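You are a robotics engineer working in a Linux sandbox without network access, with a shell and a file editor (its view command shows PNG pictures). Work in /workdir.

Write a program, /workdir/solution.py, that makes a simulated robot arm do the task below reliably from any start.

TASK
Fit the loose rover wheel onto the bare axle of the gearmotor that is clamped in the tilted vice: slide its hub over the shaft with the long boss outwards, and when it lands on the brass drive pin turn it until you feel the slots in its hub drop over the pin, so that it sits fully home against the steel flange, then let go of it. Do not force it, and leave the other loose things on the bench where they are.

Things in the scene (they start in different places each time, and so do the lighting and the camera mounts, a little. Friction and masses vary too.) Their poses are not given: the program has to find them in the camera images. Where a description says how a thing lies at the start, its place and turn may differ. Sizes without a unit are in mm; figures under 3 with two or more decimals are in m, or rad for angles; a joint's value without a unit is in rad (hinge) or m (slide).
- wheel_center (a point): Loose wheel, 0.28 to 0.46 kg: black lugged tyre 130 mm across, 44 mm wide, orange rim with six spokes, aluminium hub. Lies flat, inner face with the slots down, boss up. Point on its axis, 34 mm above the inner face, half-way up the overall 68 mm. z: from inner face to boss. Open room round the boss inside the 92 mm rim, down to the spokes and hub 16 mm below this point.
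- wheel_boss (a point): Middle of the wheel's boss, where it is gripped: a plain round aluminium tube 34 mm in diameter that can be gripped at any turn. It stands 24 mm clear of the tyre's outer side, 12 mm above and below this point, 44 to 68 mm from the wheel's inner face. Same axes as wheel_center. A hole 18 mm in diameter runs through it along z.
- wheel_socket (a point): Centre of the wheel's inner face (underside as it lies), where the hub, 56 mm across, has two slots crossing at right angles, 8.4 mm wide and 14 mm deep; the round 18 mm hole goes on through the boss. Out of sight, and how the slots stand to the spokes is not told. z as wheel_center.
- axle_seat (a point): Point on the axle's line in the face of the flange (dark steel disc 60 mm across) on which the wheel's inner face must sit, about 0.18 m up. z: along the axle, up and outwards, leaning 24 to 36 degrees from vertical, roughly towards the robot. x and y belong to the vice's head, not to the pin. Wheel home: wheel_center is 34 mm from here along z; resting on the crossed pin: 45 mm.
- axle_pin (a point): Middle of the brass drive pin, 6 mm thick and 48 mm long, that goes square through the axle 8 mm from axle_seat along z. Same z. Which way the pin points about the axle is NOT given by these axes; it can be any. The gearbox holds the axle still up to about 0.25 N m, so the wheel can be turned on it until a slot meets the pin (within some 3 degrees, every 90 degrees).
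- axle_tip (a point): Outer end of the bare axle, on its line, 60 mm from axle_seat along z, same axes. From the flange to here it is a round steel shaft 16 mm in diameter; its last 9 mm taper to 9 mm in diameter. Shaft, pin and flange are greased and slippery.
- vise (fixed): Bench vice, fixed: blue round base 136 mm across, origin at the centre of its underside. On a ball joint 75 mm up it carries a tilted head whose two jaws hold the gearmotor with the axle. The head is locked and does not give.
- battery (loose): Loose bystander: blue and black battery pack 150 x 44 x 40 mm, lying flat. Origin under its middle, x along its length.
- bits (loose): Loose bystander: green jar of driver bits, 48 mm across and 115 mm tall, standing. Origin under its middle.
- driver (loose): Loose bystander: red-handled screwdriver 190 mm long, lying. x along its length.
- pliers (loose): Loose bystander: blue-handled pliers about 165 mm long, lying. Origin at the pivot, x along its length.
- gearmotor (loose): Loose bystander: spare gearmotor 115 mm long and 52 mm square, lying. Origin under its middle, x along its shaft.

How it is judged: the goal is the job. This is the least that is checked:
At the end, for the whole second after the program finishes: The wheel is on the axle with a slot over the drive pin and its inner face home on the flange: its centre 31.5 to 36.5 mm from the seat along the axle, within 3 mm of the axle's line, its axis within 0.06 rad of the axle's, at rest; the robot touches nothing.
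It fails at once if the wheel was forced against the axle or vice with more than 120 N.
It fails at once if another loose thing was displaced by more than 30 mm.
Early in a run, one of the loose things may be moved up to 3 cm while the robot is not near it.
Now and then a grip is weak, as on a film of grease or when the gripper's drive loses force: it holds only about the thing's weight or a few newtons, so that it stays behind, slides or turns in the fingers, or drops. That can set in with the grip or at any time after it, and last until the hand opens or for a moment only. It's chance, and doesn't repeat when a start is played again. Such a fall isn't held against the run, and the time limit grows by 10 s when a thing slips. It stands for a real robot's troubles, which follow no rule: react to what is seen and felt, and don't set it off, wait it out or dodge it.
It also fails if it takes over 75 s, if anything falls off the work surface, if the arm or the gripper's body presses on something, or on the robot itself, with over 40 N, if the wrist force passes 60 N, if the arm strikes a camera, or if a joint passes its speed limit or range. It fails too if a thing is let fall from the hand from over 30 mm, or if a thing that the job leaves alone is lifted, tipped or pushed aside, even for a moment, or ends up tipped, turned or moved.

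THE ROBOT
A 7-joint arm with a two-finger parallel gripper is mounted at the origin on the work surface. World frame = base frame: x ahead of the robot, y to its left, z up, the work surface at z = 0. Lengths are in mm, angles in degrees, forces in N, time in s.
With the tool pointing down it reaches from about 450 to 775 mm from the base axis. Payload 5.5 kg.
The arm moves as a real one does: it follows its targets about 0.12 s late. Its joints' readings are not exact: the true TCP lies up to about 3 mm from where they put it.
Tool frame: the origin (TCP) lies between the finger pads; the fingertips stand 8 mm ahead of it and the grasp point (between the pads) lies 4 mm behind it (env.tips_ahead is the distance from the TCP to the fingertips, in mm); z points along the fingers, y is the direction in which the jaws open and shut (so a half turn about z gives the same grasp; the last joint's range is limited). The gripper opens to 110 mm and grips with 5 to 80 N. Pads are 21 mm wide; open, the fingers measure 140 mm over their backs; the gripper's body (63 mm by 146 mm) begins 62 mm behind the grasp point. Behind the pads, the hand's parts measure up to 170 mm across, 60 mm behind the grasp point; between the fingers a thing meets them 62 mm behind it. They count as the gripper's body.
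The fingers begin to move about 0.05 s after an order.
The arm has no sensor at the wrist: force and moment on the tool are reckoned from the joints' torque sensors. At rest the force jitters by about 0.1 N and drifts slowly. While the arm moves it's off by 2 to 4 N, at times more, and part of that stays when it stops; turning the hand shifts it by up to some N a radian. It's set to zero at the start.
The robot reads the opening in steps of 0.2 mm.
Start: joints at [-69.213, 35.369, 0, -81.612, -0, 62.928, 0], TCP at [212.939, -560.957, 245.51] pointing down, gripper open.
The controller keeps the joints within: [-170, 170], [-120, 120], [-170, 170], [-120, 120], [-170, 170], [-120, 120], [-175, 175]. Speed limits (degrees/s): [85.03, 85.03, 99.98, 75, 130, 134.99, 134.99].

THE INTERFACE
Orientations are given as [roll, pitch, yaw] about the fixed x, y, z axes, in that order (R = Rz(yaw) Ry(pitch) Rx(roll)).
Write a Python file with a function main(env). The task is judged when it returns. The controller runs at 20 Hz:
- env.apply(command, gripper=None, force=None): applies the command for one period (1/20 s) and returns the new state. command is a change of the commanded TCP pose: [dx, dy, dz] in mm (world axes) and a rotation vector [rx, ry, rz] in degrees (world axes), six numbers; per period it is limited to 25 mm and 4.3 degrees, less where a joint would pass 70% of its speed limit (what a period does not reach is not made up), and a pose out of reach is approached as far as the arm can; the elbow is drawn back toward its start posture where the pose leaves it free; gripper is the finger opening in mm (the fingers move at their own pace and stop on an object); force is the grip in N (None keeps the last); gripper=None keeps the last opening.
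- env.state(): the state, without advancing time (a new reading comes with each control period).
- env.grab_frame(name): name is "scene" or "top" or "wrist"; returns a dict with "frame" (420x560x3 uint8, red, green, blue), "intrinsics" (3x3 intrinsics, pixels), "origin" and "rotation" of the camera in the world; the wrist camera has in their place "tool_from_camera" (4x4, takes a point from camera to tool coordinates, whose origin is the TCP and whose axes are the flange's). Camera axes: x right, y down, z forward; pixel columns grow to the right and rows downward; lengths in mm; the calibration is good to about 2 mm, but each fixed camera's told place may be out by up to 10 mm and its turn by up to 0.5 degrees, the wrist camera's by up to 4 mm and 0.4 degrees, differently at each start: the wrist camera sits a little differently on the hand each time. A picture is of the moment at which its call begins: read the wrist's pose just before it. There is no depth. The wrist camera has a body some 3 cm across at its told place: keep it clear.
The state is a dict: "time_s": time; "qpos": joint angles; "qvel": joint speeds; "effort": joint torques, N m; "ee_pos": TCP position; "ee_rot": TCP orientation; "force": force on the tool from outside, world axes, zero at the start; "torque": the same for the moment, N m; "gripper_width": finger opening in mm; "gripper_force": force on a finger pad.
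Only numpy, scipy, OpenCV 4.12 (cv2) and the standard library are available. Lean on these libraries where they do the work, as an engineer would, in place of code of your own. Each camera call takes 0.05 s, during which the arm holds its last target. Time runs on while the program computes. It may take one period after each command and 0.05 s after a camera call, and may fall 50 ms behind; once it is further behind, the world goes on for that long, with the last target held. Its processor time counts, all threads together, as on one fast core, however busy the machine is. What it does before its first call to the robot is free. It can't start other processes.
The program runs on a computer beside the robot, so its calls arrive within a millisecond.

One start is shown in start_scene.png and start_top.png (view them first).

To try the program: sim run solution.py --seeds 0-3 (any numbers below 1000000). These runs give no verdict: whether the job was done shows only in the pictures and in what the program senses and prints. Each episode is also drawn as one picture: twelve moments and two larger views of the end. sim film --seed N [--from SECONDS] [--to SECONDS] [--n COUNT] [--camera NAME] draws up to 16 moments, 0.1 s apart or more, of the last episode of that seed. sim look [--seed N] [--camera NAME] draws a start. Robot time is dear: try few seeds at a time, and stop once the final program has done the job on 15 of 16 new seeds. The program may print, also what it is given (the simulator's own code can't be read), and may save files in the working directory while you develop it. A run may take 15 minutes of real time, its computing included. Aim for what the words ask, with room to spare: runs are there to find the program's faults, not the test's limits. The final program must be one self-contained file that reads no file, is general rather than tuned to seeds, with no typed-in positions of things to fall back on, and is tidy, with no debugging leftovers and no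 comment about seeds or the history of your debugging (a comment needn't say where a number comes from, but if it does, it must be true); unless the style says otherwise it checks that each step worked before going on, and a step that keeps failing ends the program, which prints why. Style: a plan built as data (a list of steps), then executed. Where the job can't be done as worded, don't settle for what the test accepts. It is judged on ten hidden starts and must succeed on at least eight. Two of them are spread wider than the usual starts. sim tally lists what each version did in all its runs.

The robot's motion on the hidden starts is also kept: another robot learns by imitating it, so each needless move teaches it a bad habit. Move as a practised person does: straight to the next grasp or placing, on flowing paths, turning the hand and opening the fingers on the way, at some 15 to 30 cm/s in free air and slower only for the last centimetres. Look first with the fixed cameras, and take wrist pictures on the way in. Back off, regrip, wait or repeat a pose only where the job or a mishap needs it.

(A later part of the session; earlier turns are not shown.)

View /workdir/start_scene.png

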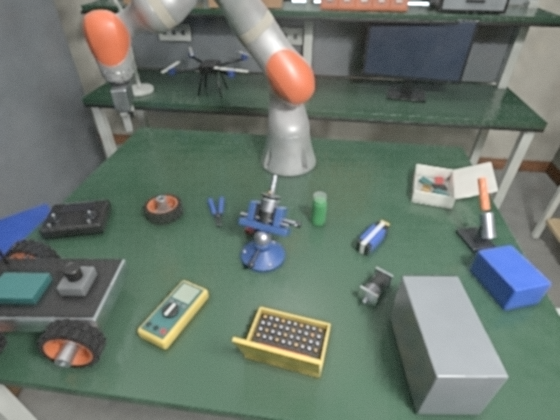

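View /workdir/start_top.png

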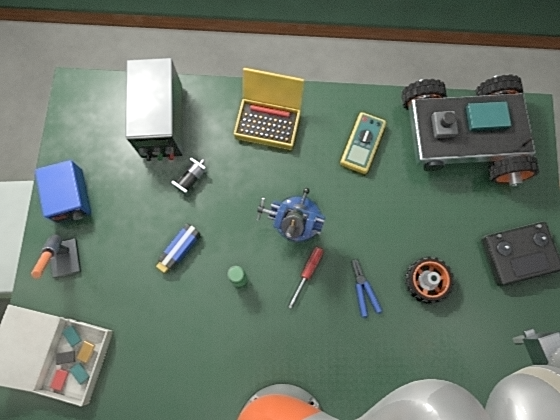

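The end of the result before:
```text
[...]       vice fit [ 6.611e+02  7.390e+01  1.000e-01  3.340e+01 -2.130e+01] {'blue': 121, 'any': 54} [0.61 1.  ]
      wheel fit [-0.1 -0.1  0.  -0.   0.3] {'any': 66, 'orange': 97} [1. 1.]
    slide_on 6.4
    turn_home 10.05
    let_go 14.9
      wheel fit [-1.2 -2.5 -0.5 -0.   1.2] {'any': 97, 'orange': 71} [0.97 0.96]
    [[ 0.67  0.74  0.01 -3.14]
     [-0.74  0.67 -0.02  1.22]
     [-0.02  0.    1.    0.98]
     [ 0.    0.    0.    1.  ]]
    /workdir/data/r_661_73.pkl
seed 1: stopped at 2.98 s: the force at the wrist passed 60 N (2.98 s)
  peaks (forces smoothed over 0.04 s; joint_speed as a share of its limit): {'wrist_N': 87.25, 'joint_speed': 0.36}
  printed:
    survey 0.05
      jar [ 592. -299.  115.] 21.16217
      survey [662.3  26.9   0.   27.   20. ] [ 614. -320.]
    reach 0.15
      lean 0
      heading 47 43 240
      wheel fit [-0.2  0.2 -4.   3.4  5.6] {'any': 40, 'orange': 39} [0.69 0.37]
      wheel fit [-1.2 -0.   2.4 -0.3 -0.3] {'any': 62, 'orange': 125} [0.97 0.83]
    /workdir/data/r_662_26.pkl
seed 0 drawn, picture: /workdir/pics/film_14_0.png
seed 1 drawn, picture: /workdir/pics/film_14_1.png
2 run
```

View /workdir/pics/film_14_0.png

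```bash
cd /workdir/dev; cat > show.py <<'E'
import pickle,sys,cv2,numpy as np
np.set_printoptions(suppress=True,precision=2,linewidth=200,threshold=100000)
ims=[]
for n in sys.argv[1:]:
    d=pickle.load(open(f'/workdir/data/r_{n}.pkl','rb'));ims+=[s[1]['frame'] for s in d['shots']]
while len(ims)%3: ims.append(ims[0]*0)
cv2.imwrite('/workdir/pics/z.png',np.vstack([np.hstack(ims[i:i+3]) for i in range(0,len(ims),3)])[:,:,::-1])
E
python3 show.py 661_73 662_26; python3 - <<'E'
import pickle,numpy as np
np.set_printoptions(suppress=True,precision=2,linewidth=200,threshold=100000)
d=pickle.load(open('/workdir/data/r_661_73.pkl','rb'));print(np.array(d['feel']))
d=pickle.load(open('/workdir/data/r_662_26.pkl','rb'))
for c,s in d['log'][-22:]:print(s['time_s'],c[:3,3],s['ee_pos'],s['force'])
E
```

View /workdir/pics/z.png

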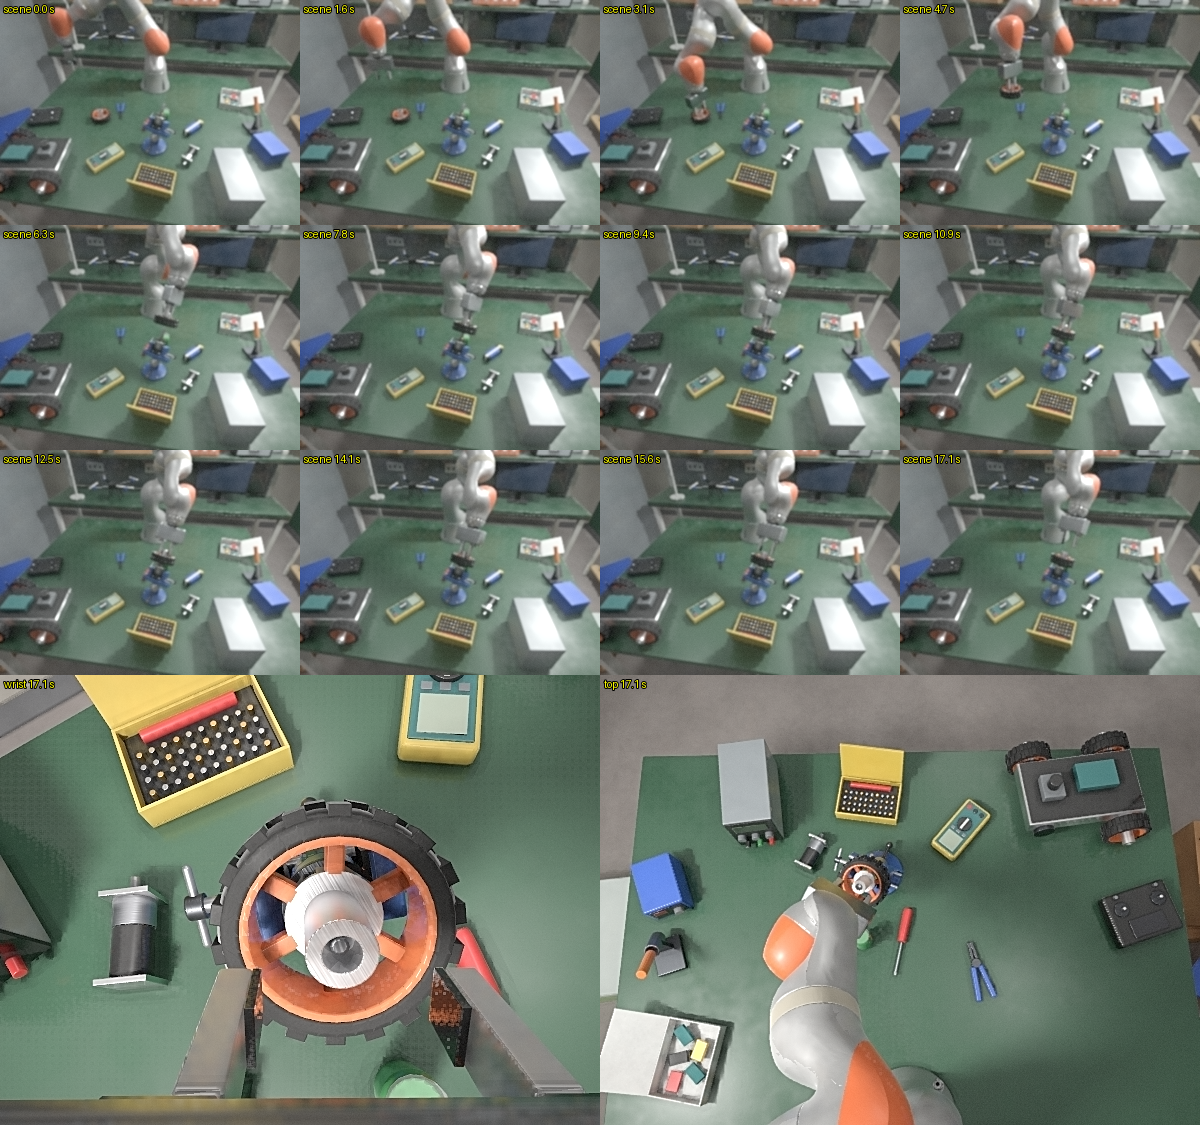

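```text
[[  6.75   0.     0.    72.5   47.     1.42  -0.48  73.88   0.16  -0.     0.86  -0.68   2.79  -0.6   69.99]
 [  6.8    0.     0.    71.    47.     1.52  -0.4   73.32  -0.62   0.38   0.93  -0.61   2.9   -0.6   69.99]
 [  6.85   0.     0.    69.5   47.     1.6   -0.36  72.24  -0.38   0.66  -0.25  -0.52   2.89  -0.6   69.99]
 [  6.9    0.     0.    68.    47.     1.61  -0.38  70.89   0.13   0.19   1.09  -0.63   2.7   -0.58  69.99]
 [  6.95   0.     0.    66.5   47.     1.61  -0.37  69.44  -0.36   0.25   0.79  -0.66   2.84  -0.6   69.99]
 [  7.     0.     0.    65.    47.     1.61  -0.36  67.97  -0.93   0.89  -0.09  -0.55   2.96  -0.62  69.99]
 [  7.05   0.     0.    63.5   47.     1.6   -0.37  66.48  -0.92  -0.01  -0.32  -0.65   2.94  -0.64  69.99]
 [  7.1    0.     0.    62.    47.     1.6   -0.35  64.99  -0.64   1.02   0.31  -0.54   2.89  -0.6   69.99]
 [  7.15   0.     0.    60.5   47.     1.6   -0.34  63.5   -0.5    0.31   0.56  -0.66   2.82  -0.6   69.99]
 [  7.2    0.     0.    59.    47.     1.6   -0.34  62.     0.52   1.52  -0.24  -0.44   2.7   -0.54  69.99]
 [  7.25   0.     0.    57.5   47.     1.6   -0.34  60.49  -0.05   0.71  -1.57  -0.5    2.8   -0.58  69.99]
 [  7.3    0.     0.    56.    47.     1.6   -0.35  59.     0.02  -0.29  -1.45  -0.68   2.82  -0.6   69.99]
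 [  7.35   0.     0.    54.5   47.     1.61  -0.33  57.51  -0.07  -0.21  -1.02  -0.7    2.87  -0.62  69.99]
 [  7.4    0.     0.    53.    47.     1.61  -0.34  56.     0.03  -0.52  -1.    -0.72   2.81  -0.6   69.99]
 [  7.45   0.     0.    51.5   47.     1.58  -0.37  54.49  -1.    -1.4   -1.27  -0.86   3.11  -0.63  69.99]
 [  7.5    0.     0.    50.    47.     1.48  -0.45  52.97  -1.15  -1.39   0.87  -0.94   3.18  -0.55  69.99]
 [  7.55   0.     0.    48.5   47.     1.36  -0.54  51.44  -1.82  -0.91   0.08  -0.91   3.31  -0.53  69.99]
 [  7.6    0.     0.    47.    47.     1.29  -0.59  49.92  -2.05  -1.31  -0.38  -0.97   3.41  -0.52  69.99]
 [  7.65   0.     0.    45.5   47.     1.24  -0.61  48.41  -2.39  -1.58  -0.07  -1.03   3.49  -0.53  69.99]
 [  7.7    0.     0.    44.    47.     1.21  -0.64  46.9   -2.78  -1.18   0.01  -0.99   3.55  -0.52  69.99]
 [  7.75  -0.    -0.    42.5   47.     1.19  -0.64  45.39  -2.95  -1.14  -0.24  -0.99   3.57  -0.52  69.99]
 [  7.8   -0.01  -0.    41.    47.     1.18  -0.67  43.89  -2.96  -1.07   0.15  -1.     3.61  -0.53  69.99]
 [  7.85  -0.01  -0.    39.5   47.     1.17  -0.66  42.39  -2.87  -1.96   0.52  -1.15   3.55  -0.54  69.99]
 [  7.9   -0.02  -0.01  38.    47.     1.16  -0.67  40.89  -3.09  -1.67   1.03  -1.11   3.61  -0.53  69.99]
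 [  7.95  -0.03  -0.02  36.5   47.     1.1   -0.63  39.4   -6.64  -0.15   4.82  -0.69   4.44  -0.56  69.99]
 [  8.    -0.14  -0.02  35.    47.     0.92  -0.55  37.91  -9.55   0.96   3.17  -0.59   5.06  -0.57  69.99]
 [  8.05  -0.34  -0.    33.5   47.     0.68  -0.55  36.33  -8.78   1.22   2.5   -0.43   4.93  -0.52  69.99]
 [  8.1   -0.51   0.02  32.    47.     0.5   -0.54  34.81  -8.6    1.41   2.48  -0.4    4.93  -0.51  69.99]
 [  8.15  -0.68   0.05  30.5   47.     0.38  -0.52  33.32  -8.47   0.66   2.49  -0.55   4.81  -0.54  69.99]
 [  8.2   -0.85   0.06  29.    47.     0.26  -0.5   31.82  -7.92  -0.1    2.31  -0.69   4.66  -0.55  69.99]
 [  8.25  -1.     0.06  27.5   47.     0.17  -0.49  30.33  -7.96  -0.75   2.84  -0.8    4.61  -0.61  69.99]
 [  8.3   -1.15   0.05  26.    47.     0.08  -0.46  28.85  -6.87  -0.4    2.63  -0.79   4.36  -0.59  69.99]
 [  8.35  -1.26   0.04  24.5   47.     0.    -0.46  27.36  -6.18  -1.29   2.54  -0.91   4.18  -0.61  69.99]
 [  8.4   -1.36   0.02  23.    47.    -0.07  -0.46  25.87  -5.94  -0.36   2.32  -0.77   4.07  -0.6   69.99]
 [  8.45  -1.45   0.01  21.5   47.    -0.13  -0.45  24.39  -4.56  -0.37   2.06  -0.81   3.84  -0.59  69.99]
 [  8.5   -1.49   0.01  21.1   47.    -0.18  -0.46  22.94  -3.37  -0.24   0.45  -0.77   3.62  -0.56  69.99]
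 [  8.55  -1.51   0.01  20.7   47.    -0.24  -0.46  21.83  -3.34   0.14   0.58  -0.69   3.53  -0.55  69.99]
 [  8.6   -1.52   0.01  20.3   47.    -0.26  -0.47  21.1   -3.37  -0.5    0.24  -0.76   3.58  -0.59  69.99]
 [  8.65  -1.53   0.01  19.9   47.    -0.27  -0.47  20.57  -3.52  -0.58   0.7   -0.78   3.59  -0.59  69.99]
 [  8.7   -1.54   0.01  19.5   47.    -0.27  -0.47  20.12  -3.54  -0.31   0.9   -0.77   3.6   -0.6   69.99]
 [  8.75  -1.56   0.    19.1   47.    -0.27  -0.47  19.69  -3.4   -0.1    0.41  -0.71   3.55  -0.57  69.99]
 [  8.8   -1.57   0.    18.7   47.    -0.29  -0.47  19.29  -3.14  -0.39   0.43  -0.74   3.53  -0.59  69.99]
 [  8.85  -1.58   0.    18.3   47.    -0.29  -0.46  18.89  -3.1   -0.11   0.72  -0.72   3.5   -0.57  69.99]
 [  8.9   -1.58   0.    17.9   47.    -0.29  -0.47  18.49  -3.35  -0.11   0.58  -0.72   3.52  -0.59  69.99]
 [  8.95  -1.59   0.    17.5   47.    -0.29  -0.47  18.09  -3.6   -0.45   1.07  -0.81   3.59  -0.6   69.99]
 [  9.    -1.61   0.    17.1   47.    -0.3   -0.46  17.69  -3.51  -0.79   1.02  -0.85   3.55  -0.6   69.99]
 [  9.05  -1.63  -0.    16.7   47.    -0.3   -0.47  17.29  -4.16  -0.91   0.65  -0.85   3.65  -0.65  69.99]
 [  9.1   -1.66  -0.01  16.3   47.    -0.31  -0.47  16.9   -3.96  -0.74   0.79  -0.87   3.65  -0.64  69.99]
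 [  9.15  -1.69  -0.02  15.9   47.    -0.32  -0.48  16.49  -3.49  -0.72   0.75  -0.82   3.54  -0.62  69.99]
 [  9.2   -1.71  -0.02  15.5   47.    -0.35  -0.48  16.1   -3.15  -1.13   0.91  -0.9    3.46  -0.63  69.99]
 [  9.25  -1.72  -0.02  15.1   47.    -0.36  -0.47  15.7   -3.08  -1.03   1.27  -0.91   3.44  -0.62  69.99]
 [  9.3   -1.73  -0.03  14.7   47.    -0.36  -0.47  15.3   -2.61  -1.14   1.21  -0.91   3.37  -0.61  69.99]
 [  9.35  -1.73  -0.03  14.3   47.    -0.36  -0.48  14.9   -2.08  -0.87   0.63  -0.85   3.28  -0.59  69.99]
 [  9.4   -1.73  -0.03  13.9   47.    -0.37  -0.48  14.51  -2.45  -0.71   0.48  -0.82   3.36  -0.61  69.99]
 [  9.45  -1.73  -0.03  13.5   47.    -0.37  -0.49  14.11  -2.89  -0.65   0.66  -0.83   3.42  -0.62  69.99]
 [  9.5   -1.73  -0.03  13.1   47.    -0.37  -0.48  13.71  -2.73  -0.66  -0.06  -0.81   3.39  -0.59  69.99]
 [  9.55  -1.73  -0.03  12.7   47.    -0.38  -0.48  13.31  -2.72  -0.9    0.24  -0.85   3.42  -0.62  69.99]
 [  9.6   -1.73  -0.03  12.3   47.    -0.38  -0.48  12.91  -2.9   -1.17   0.56  -0.89   3.44  -0.63  69.99]
 [  9.65  -1.73  -0.03  11.9   47.    -0.37  -0.48  12.51  -3.15  -1.55   0.58  -0.95   3.45  -0.64  69.99]
 [  9.7   -1.75  -0.03  11.5   47.    -0.35  -0.46  12.13  -3.11  -1.58   5.82  -0.91   3.54  -0.65  69.99]
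 [  9.75  -1.76  -0.04  11.1   47.    -0.24  -0.39  11.83  -4.54  -1.8   16.34  -0.93   3.9   -0.65  70.  ]
 [  9.8   -1.81  -0.06  11.1   47.    -0.16  -0.33  11.59  -5.86  -1.92  26.94  -0.99   4.24  -0.64  70.  ]
 [  9.85  -1.9   -0.09  11.1   47.    -0.09  -0.28  11.47  -6.01  -2.43  31.99  -1.05   4.32  -0.62  70.  ]
 [  9.9   -2.    -0.13  11.1   47.    -0.09  -0.27  11.42  -6.33  -2.38  33.47  -1.08   4.34  -0.61  70.  ]
 [  9.95  -2.1   -0.17  11.1   47.    -0.11  -0.27  11.4   -5.86  -2.4   33.94  -1.05   4.28  -0.61  70.  ]
 [ 10.    -2.2   -0.21  11.1   47.    -0.14  -0.28  11.41  -5.42  -2.43  33.34  -1.04   4.16  -0.62  70.  ]
 [ 10.05  -2.28  -0.24  11.1   47.    -0.17  -0.29  11.41  -4.91  -2.03  32.96  -0.97   4.01  -0.63  70.  ]
 [ 10.1   -2.34  -0.27  11.1   47.    -0.21  -0.3   11.41  -3.97  -1.98  32.62  -0.96   3.82  -0.61  70.  ]
 [ 10.15  -2.38  -0.29  11.6   45.75  -0.24  -0.31  11.43  -2.91  -1.82  30.77  -0.96   3.62  -0.54  70.  ]
 [ 10.2   -2.39  -0.3   12.1   44.5   -0.29  -0.4   11.57  -2.22  -2.62  22.13  -1.18   3.39  -0.51  70.  ]
 [ 10.25  -2.4   -0.31  12.4   43.25  -0.41  -0.54  11.79  -0.44  -2.74  12.83  -1.21   2.99  -0.55  70.  ]
 [ 10.3   -2.4   -0.31  12.43  42.    -0.53  -0.66  12.02   0.7   -2.66   5.75  -1.18   2.76  -0.57  70.  ]
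 [ 10.35  -2.4   -0.31  12.24  40.75  -0.64  -0.73  12.15  -0.3   -1.82   4.05  -1.07   2.89  -0.6   69.99]
 [ 10.4   -2.4   -0.31  12.    39.5   -0.7   -0.73  12.16   0.24  -0.34   4.16  -0.82   2.8   -0.54  69.99]
 [ 10.45  -2.4   -0.31  11.77  38.25  -0.69  -0.73  12.07   0.24  -0.08   6.28  -0.8    2.83  -0.52  70.  ]
 [ 10.5   -2.4   -0.31  11.6   37.    -0.65  -0.74  11.93  -0.19  -0.4   12.03  -0.87   2.97  -0.48  70.  ]
 [ 10.55  -2.4   -0.31  11.6   35.75  -0.58  -0.73  11.82  -1.02  -0.67  17.82  -0.93   3.15  -0.48  70.  ]
 [ 10.6   -2.4   -0.31  11.77  34.5   -0.53  -0.7   11.77  -0.58  -1.18  19.67  -0.99   3.12  -0.44  70.01]
 [ 10.65  -2.4   -0.31  12.    33.25  -0.51  -0.67  11.8   -0.23  -1.39  17.12  -1.03   3.03  -0.45  70.  ]
 [ 10.7   -2.4   -0.31  12.15  32.    -0.52  -0.67  11.89   0.45  -0.6   12.92  -0.92   2.87  -0.45  70.  ]
 [ 10.75  -2.4   -0.31  12.18  30.75  -0.58  -0.71  11.98  -0.39  -0.21   9.41  -0.87   2.92  -0.51  70.  ]
 [ 10.8   -2.4   -0.31  12.1   29.5   -0.64  -0.75  12.03   0.05  -0.07   7.31  -0.85   2.86  -0.5   70.  ]
 [ 10.85  -2.4   -0.31  11.96  28.25  -0.66  -0.75  12.04   0.2    0.34   8.25  -0.81   2.84  -0.49  70.  ]
 [ 10.9   -2.4   -0.31  11.85  27.    -0.66  -0.76  11.99   0.12   0.47   9.23  -0.74   2.91  -0.48  70.  ]
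 [ 10.95  -2.4   -0.31  11.77  25.75  -0.64  -0.76  11.92  -0.49   0.71  11.01  -0.64   3.04  -0.47  70.  ]
 [ 11.    -2.4   -0.31  11.74  24.5   -0.6   -0.73  11.87  -0.65   0.91  12.89  -0.59   3.07  -0.46  70.  ]
 [ 11.05  -2.4   -0.31  11.77  23.25  -0.57  -0.71  11.83  -0.79   0.36  15.04  -0.71   3.1   -0.46  70.01]
 [ 11.1   -2.4   -0.31  11.86  22.    -0.54  -0.69  11.83  -1.82   0.12  15.08  -0.71   3.27  -0.49  70.01]
 [ 11.15  -2.4   -0.31  11.95  20.75  -0.55  -0.68  11.85  -1.85   0.79  13.76  -0.67   3.26  -0.5   70.01]
 [ 11.2   -2.4   -0.31  12.    19.5   -0.57  -0.69  11.89  -1.71   1.38  11.6   -0.53   3.24  -0.51  70.  ]
 [ 11.25  -2.4   -0.31  11.99  18.25  -0.6   -0.71  11.93  -1.92   1.07  10.57  -0.6    3.25  -0.52  70.  ]
 [ 11.3   -2.4   -0.31  11.95  17.    -0.64  -0.73  11.94  -1.99   1.48  10.47  -0.55   3.28  -0.51  70.  ]
 [ 11.35  -2.4   -0.31  11.9   15.75  -0.65  -0.73  11.93  -2.09   2.43  10.8   -0.39   3.29  -0.51  70.  ]
 [ 11.4   -2.4   -0.3   11.86  14.5   -0.64  -0.73  11.91  -1.21   1.72  12.    -0.5    3.14  -0.46  70.  ]
 [ 11.45  -2.4   -0.3   11.87  13.25  -0.64  -0.73  11.88  -1.11   1.89  12.13  -0.46   3.12  -0.44  70.01]
 [ 11.5   -2.4   -0.3   11.87  12.    -0.64  -0.72  11.87  -1.31   2.3   12.71  -0.41   3.17  -0.44  70.01]
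 [ 11.55  -2.4   -0.3   11.89  10.75  -0.63  -0.71  11.87  -0.38   2.8   12.95  -0.31   3.06  -0.41  70.01]
 [ 11.6   -2.4   -0.3   11.92   9.5   -0.63  -0.7   11.87  -0.5    2.45  13.37  -0.4    3.02  -0.39  70.01]
 [ 11.65  -2.4   -0.3   11.96   8.25  -0.63  -0.7   11.88  -0.2    2.4   12.55  -0.42   3.    -0.39  70.01]
 [ 11.7   -2.4   -0.3   11.98   7.    -0.65  -0.71  11.9    0.08   2.44  10.8   -0.36   2.91  -0.38  70.01]
 [ 11.75  -2.4   -0.3   11.94   5.75  -0.65  -0.71  11.91   0.07   1.91  10.06  -0.43   2.93  -0.38  70.  ]
 [ 11.8   -2.4   -0.3   11.88   4.5   -0.66  -0.73  11.91   0.96   2.85   9.88  -0.27   2.81  -0.35  70.01]
 [ 11.85  -2.4   -0.3   11.82   3.25  -0.65  -0.72  11.89  -0.01   2.46  10.7   -0.31   2.92  -0.37  70.01]
 [ 11.9   -2.4   -0.3   11.78   2.    -0.64  -0.71  11.86   1.01   2.51  11.68  -0.31   2.77  -0.31  70.01]
 [ 11.95  -2.4   -0.3   11.77   0.75  -0.61  -0.71  11.83   1.18   2.98  12.93  -0.24   2.73  -0.29  70.01]
 [ 12.    -2.4   -0.3   11.8   -0.5   -0.59  -0.7   11.81  -0.04   2.88  13.8   -0.24   2.97  -0.34  70.01]
 [ 12.05  -2.4   -0.3   11.85  -1.75  -0.6   -0.69  11.81  -0.81   3.29  13.94  -0.2    3.06  -0.35  70.01]
 [ 12.1   -2.4   -0.28  11.91  -3.    -0.61  -0.68  11.82  -0.19   3.32  13.51  -0.21   2.97  -0.32  70.01]
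 [ 12.15  -2.4   -0.28  11.96  -4.25  -0.64  -0.69  11.85   0.64   3.51  11.58  -0.16   2.84  -0.31  70.01]
 [ 12.2   -2.4   -0.26  11.94  -5.5   -0.66  -0.69  11.88   0.1    4.45  10.77  -0.01   2.95  -0.36  70.01]
 [ 12.25  -2.4   -0.21  11.91  -6.75  -0.68  -0.68  11.88   0.06   4.86  11.27   0.     2.97  -0.36  70.01]
 [ 12.3   -2.4   -0.16  11.88  -8.    -0.69  -0.66  11.87  -0.35   5.17  11.4    0.04   3.01  -0.36  70.01]
 [ 12.35  -2.4   -0.09  11.87  -9.25  -0.68  -0.64  11.86   0.45   4.86  12.72  -0.05   2.91  -0.33  70.01]
 [ 12.4   -2.4   -0.04  11.89 -10.5   -0.68  -0.59  11.84  -0.27   4.46  12.17  -0.07   3.01  -0.35  70.01]
 [ 12.45  -2.4    0.01  11.89 -11.75  -0.67  -0.53  11.84   0.59   4.72  10.88   0.02   2.84  -0.33  70.01]
 [ 12.5   -2.39   0.06  11.86 -13.    -0.66  -0.47  11.83   2.72   4.23   9.98  -0.04   2.49  -0.24  70.01]
 [ 12.55  -2.36   0.11  11.8  -14.25  -0.65  -0.42  11.83   2.27   4.59  10.28  -0.01   2.55  -0.25  70.01]
 [ 12.6   -2.33   0.17  11.75 -15.5   -0.63  -0.37  11.79   2.54   5.12  10.19   0.11   2.52  -0.25  70.01]
 [ 12.65  -2.3    0.24  11.69 -16.75  -0.6   -0.3   11.75   2.06   5.47  10.     0.17   2.58  -0.27  70.01]
 [ 12.7   -2.27   0.32  11.63 -18.    -0.57  -0.2   11.7    1.83   6.58   8.42   0.42   2.64  -0.28  70.  ]
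 [ 12.75  -2.24   0.43  11.52 -19.25  -0.56  -0.04  11.62   1.97   8.19   6.34   0.78   2.53  -0.31  70.  ]
 [ 12.8   -2.2    0.59  11.35 -20.5   -0.54   0.09  11.52   2.95   8.65   2.85   0.89   2.34  -0.28  69.99]
 [ 12.85  -2.14   0.76  11.08 -21.75  -0.57   0.19  11.37   2.15   7.44   3.33   0.67   2.46  -0.28  69.99]
 [ 12.9   -2.1    0.9   10.82 -23.    -0.57   0.31  11.17   1.18   6.78   1.99   0.5    2.67  -0.3   69.99]
 [ 12.95  -2.08   1.01  10.52 -24.25  -0.61   0.39  10.91   1.1    5.52   0.51   0.27   2.62  -0.27  69.99]
 [ 13.    -2.06   1.09  10.18 -25.5   -0.63   0.46  10.62   1.93   6.14   0.14   0.35   2.52  -0.25  69.99]
 [ 13.05  -2.03   1.19   9.82 -26.75  -0.63   0.55  10.31   1.79   5.97  -0.37   0.32   2.55  -0.24  69.99]
 [ 13.1   -2.01   1.28   9.45 -28.    -0.64   0.62   9.97   1.54   6.94  -0.27   0.45   2.6   -0.26  69.99]
 [ 13.15  -1.98   1.4    9.08 -29.25  -0.65   0.68   9.62   1.37   6.27  -0.31   0.37   2.66  -0.25  70.  ]
 [ 13.2   -1.96   1.5    8.71 -30.5   -0.66   0.76   9.25   0.82   5.55   0.53   0.19   2.81  -0.25  70.  ]
 [ 13.25  -1.95   1.58   8.37 -31.75  -0.66   0.83   8.87  -0.58   5.41  -0.     0.17   3.01  -0.29  70.  ]
 [ 13.3   -1.95   1.65   8.01 -33.    -0.68   0.84   8.51  -0.07   2.3    0.79  -0.61   2.89  -0.19  70.01]
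 [ 13.35  -1.95   1.65   7.67 -34.25  -0.69   0.73   8.15   0.87   0.41   3.21  -1.15   2.79  -0.12  70.02]
 [ 13.4   -1.95   1.65   7.41 -35.5   -0.67   0.65   7.8    0.43   1.51   4.72  -0.97   2.89  -0.04  70.02]
 [ 13.45  -1.95   1.65   7.19 -36.75  -0.67   0.66   7.49   0.92   2.2    4.83  -0.85   2.78  -0.06  70.03]
 [ 13.5   -1.95   1.65   6.97 -38.    -0.67   0.66   7.22   1.75   1.91   4.59  -0.91   2.67  -0.02  70.02]
 [ 13.55  -1.95   1.65   6.75 -39.25  -0.67   0.66   6.98   1.99   2.09   3.7   -0.83   2.6   -0.01  70.02]
 [ 13.6   -1.95   1.65   6.5  -40.5   -0.67   0.66   6.75   2.65   0.53   3.58  -1.1    2.46   0.06  70.02]
 [ 13.65  -1.95   1.65   6.25 -41.75  -0.67   0.65   6.52   1.41   0.3    2.35  -1.14   2.66   0.05  70.02]
 [ 13.7   -1.95   1.65   5.96 -43.    -0.67   0.66   6.27   2.47   0.61   2.84  -1.07   2.51   0.07  70.02]
 [ 13.75  -1.95   1.65   5.69 -44.25  -0.67   0.65   6.01   3.71   1.05   2.35  -0.97   2.23   0.09  70.02]
 [ 13.8   -1.93   1.66   5.4  -45.5   -0.67   0.65   5.74   3.82   1.21   3.11  -0.96   2.26   0.1   70.02]
 [ 13.85  -1.9    1.67   5.13 -46.75  -0.68   0.65   5.46   3.53   1.42   4.42  -0.96   2.38   0.08  70.02]
 [ 13.9   -1.88   1.68   4.9  -48.    -0.66   0.66   5.18   2.95   2.63   4.73  -0.76   2.49   0.02  70.02]
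 [ 13.95  -1.86   1.7    4.68 -48.    -0.66   0.66   4.92   1.68   2.07   4.67  -0.88   2.73   0.    70.02]
 [ 14.    -1.86   1.7    4.46 -48.    -0.66   0.67   4.68   3.09   2.15   4.04  -0.86   2.51   0.03  70.03]
 [ 14.05  -1.84   1.71   4.22 -48.    -0.67   0.67   4.45   2.69   2.37   3.78  -0.82   2.54   0.02  70.03]
 [ 14.1   -1.82   1.72   3.98 -48.    -0.67   0.63   4.2    2.55   1.86   3.98  -0.89   2.61   0.02  70.03]
 [ 14.15  -1.82   1.73   3.74 -48.    -0.67   0.6    3.97   2.43   1.82   3.75  -0.94   2.61   0.02  70.03]
 [ 14.2   -1.82   1.73   3.49 -48.    -0.66   0.62   3.73   2.42   1.3    3.65  -1.03   2.63   0.03  70.03]
 [ 14.25  -1.82   1.73   3.24 -48.    -0.67   0.62   3.49   2.44   1.31   4.12  -1.02   2.62   0.02  70.03]
 [ 14.3   -1.82   1.73   3.   -48.    -0.68   0.62   3.24   2.21   1.22   3.89  -1.05   2.68   0.04  70.03]
 [ 14.35  -1.82   1.73   2.76 -48.    -0.67   0.61   3.     2.27   1.07   3.71  -1.04   2.64   0.03  70.03]
 [ 14.4   -1.82   1.73   2.51 -48.    -0.68   0.61   2.75   2.33   0.59   3.62  -1.16   2.65   0.06  70.03]
 [ 14.45  -1.82   1.73   2.26 -48.    -0.68   0.6    2.51   2.1    0.49   3.74  -1.16   2.66   0.04  70.03]
 [ 14.5   -1.82   1.73   2.01 -48.    -0.69   0.61   2.26   2.33   0.61   3.93  -1.16   2.63   0.06  70.03]
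 [ 14.55  -1.82   1.73   1.77 -48.    -0.68   0.6    2.01   1.84   0.33   3.92  -1.2    2.71   0.04  70.03]
 [ 14.6   -1.82   1.73   1.53 -48.    -0.69   0.6    1.76   2.06   0.31   3.57  -1.21   2.69   0.05  70.03]
 [ 14.65  -1.82   1.73   1.27 -48.    -0.69   0.59   1.52   1.85   0.33   2.96  -1.18   2.67   0.05  70.03]
 [ 14.7   -1.82   1.73   1.   -48.    -0.67   0.58   1.28   2.47  -1.27   8.64  -1.42   2.61   0.03  70.04]
 [ 14.75  -1.82   1.73   0.9  -48.    -0.56   0.5    1.1    2.3   -3.01  16.08  -1.77   2.68   0.05  70.06]
 [ 14.8   -1.8    1.71   1.03 -48.    -0.46   0.43   0.98   2.27  -4.29  21.49  -2.01   2.73   0.03  70.07]
 [ 14.85  -1.78   1.66   1.31 -48.    -0.42   0.38   0.96   2.09  -4.27  21.61  -1.97   2.78   0.04  70.07]
 [ 14.9   -1.76   1.61   1.6  -48.    -0.46   0.35   1.04   1.93  -3.09  15.61  -1.74   2.79   0.04  70.05]]
1.8 [ 474.23 -403.97  219.2 ] [ 456.49 -414.81  223.56] [ 0.03  7.32 -0.47]
1.85 [ 483.32 -398.51  216.64] [ 464.78 -409.83  221.5 ] [ 0.62  7.31 -0.02]
1.9 [ 493.04 -392.67  213.65] [ 473.45 -404.66  219.29] [1.49 6.1  0.27]
1.95 [ 503.53 -386.37  210.11] [ 482.58 -399.22  216.74] [0.09 7.65 0.6 ]
2.0 [ 514.14 -380.    206.12] [ 492.31 -393.43  213.77] [0.15 7.57 1.62]
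2.05 [ 524.62 -373.7   201.72] [ 502.52 -387.33  210.32] [ 0.51  7.54 -0.1 ]
2.1 [ 534.95 -367.49  196.85] [ 512.93 -381.08  206.41] [0.01 8.47 0.18]
2.15 [ 545.09 -361.4   191.44] [ 523.34 -374.83  202.07] [-0.51  9.16 -0.03]
2.25 [ 554.96 -355.47  185.42] [ 540.36 -364.13  193.78] [ 0.49 10.89  0.65]
2.3 [ 564.5  -349.74  178.71] [ 546.76 -360.61  190.23] [-2.91  8.11  1.68]
2.35 [ 573.6  -344.27  171.2 ] [ 554.81 -355.98  185.25] [-0.16  8.51  0.71]
2.4 [ 582.11 -339.16  162.83] [ 563.63 -350.7   178.98] [-0.2   9.32  0.99]
2.45 [ 589.88 -334.49  153.51] [ 572.43 -345.39  171.67] [0.12 9.23 0.56]
2.5 [ 596.71 -330.39  143.25] [ 580.84 -340.29  163.4 ] [-0.92  9.43  0.41]
2.55 [ 602.42 -326.96  132.1 ] [ 588.56 -335.63  154.21] [0.82 9.54 1.58]
2.65 [ 606.9  -324.26  120.2 ] [ 599.34 -328.5   136.91] [-0.31  9.77  1.  ]
2.7 [ 610.14 -322.32  107.77] [ 602.95 -326.72  129.79] [-1.05  9.41  3.14]
2.75 [ 612.11 -321.14   96.14] [ 606.52 -324.82  120.2 ] [1.08 8.93 1.03]
2.8 [ 613.17 -320.5    85.74] [ 609.4  -323.01  109.15] [ 0.51 10.41 -0.27]
2.85 [ 613.69 -320.19   76.67] [ 611.39 -321.66   98.06] [0.38 8.95 0.22]
2.9 [ 613.91 -320.06   69.  ] [ 612.62 -320.81   87.79] [-1.15  9.86 -1.29]
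2.95 [ 620.66 -325.85   62.75] [ 613.49 -320.49   78.68] [-3.65 11.24 -0.25]
```

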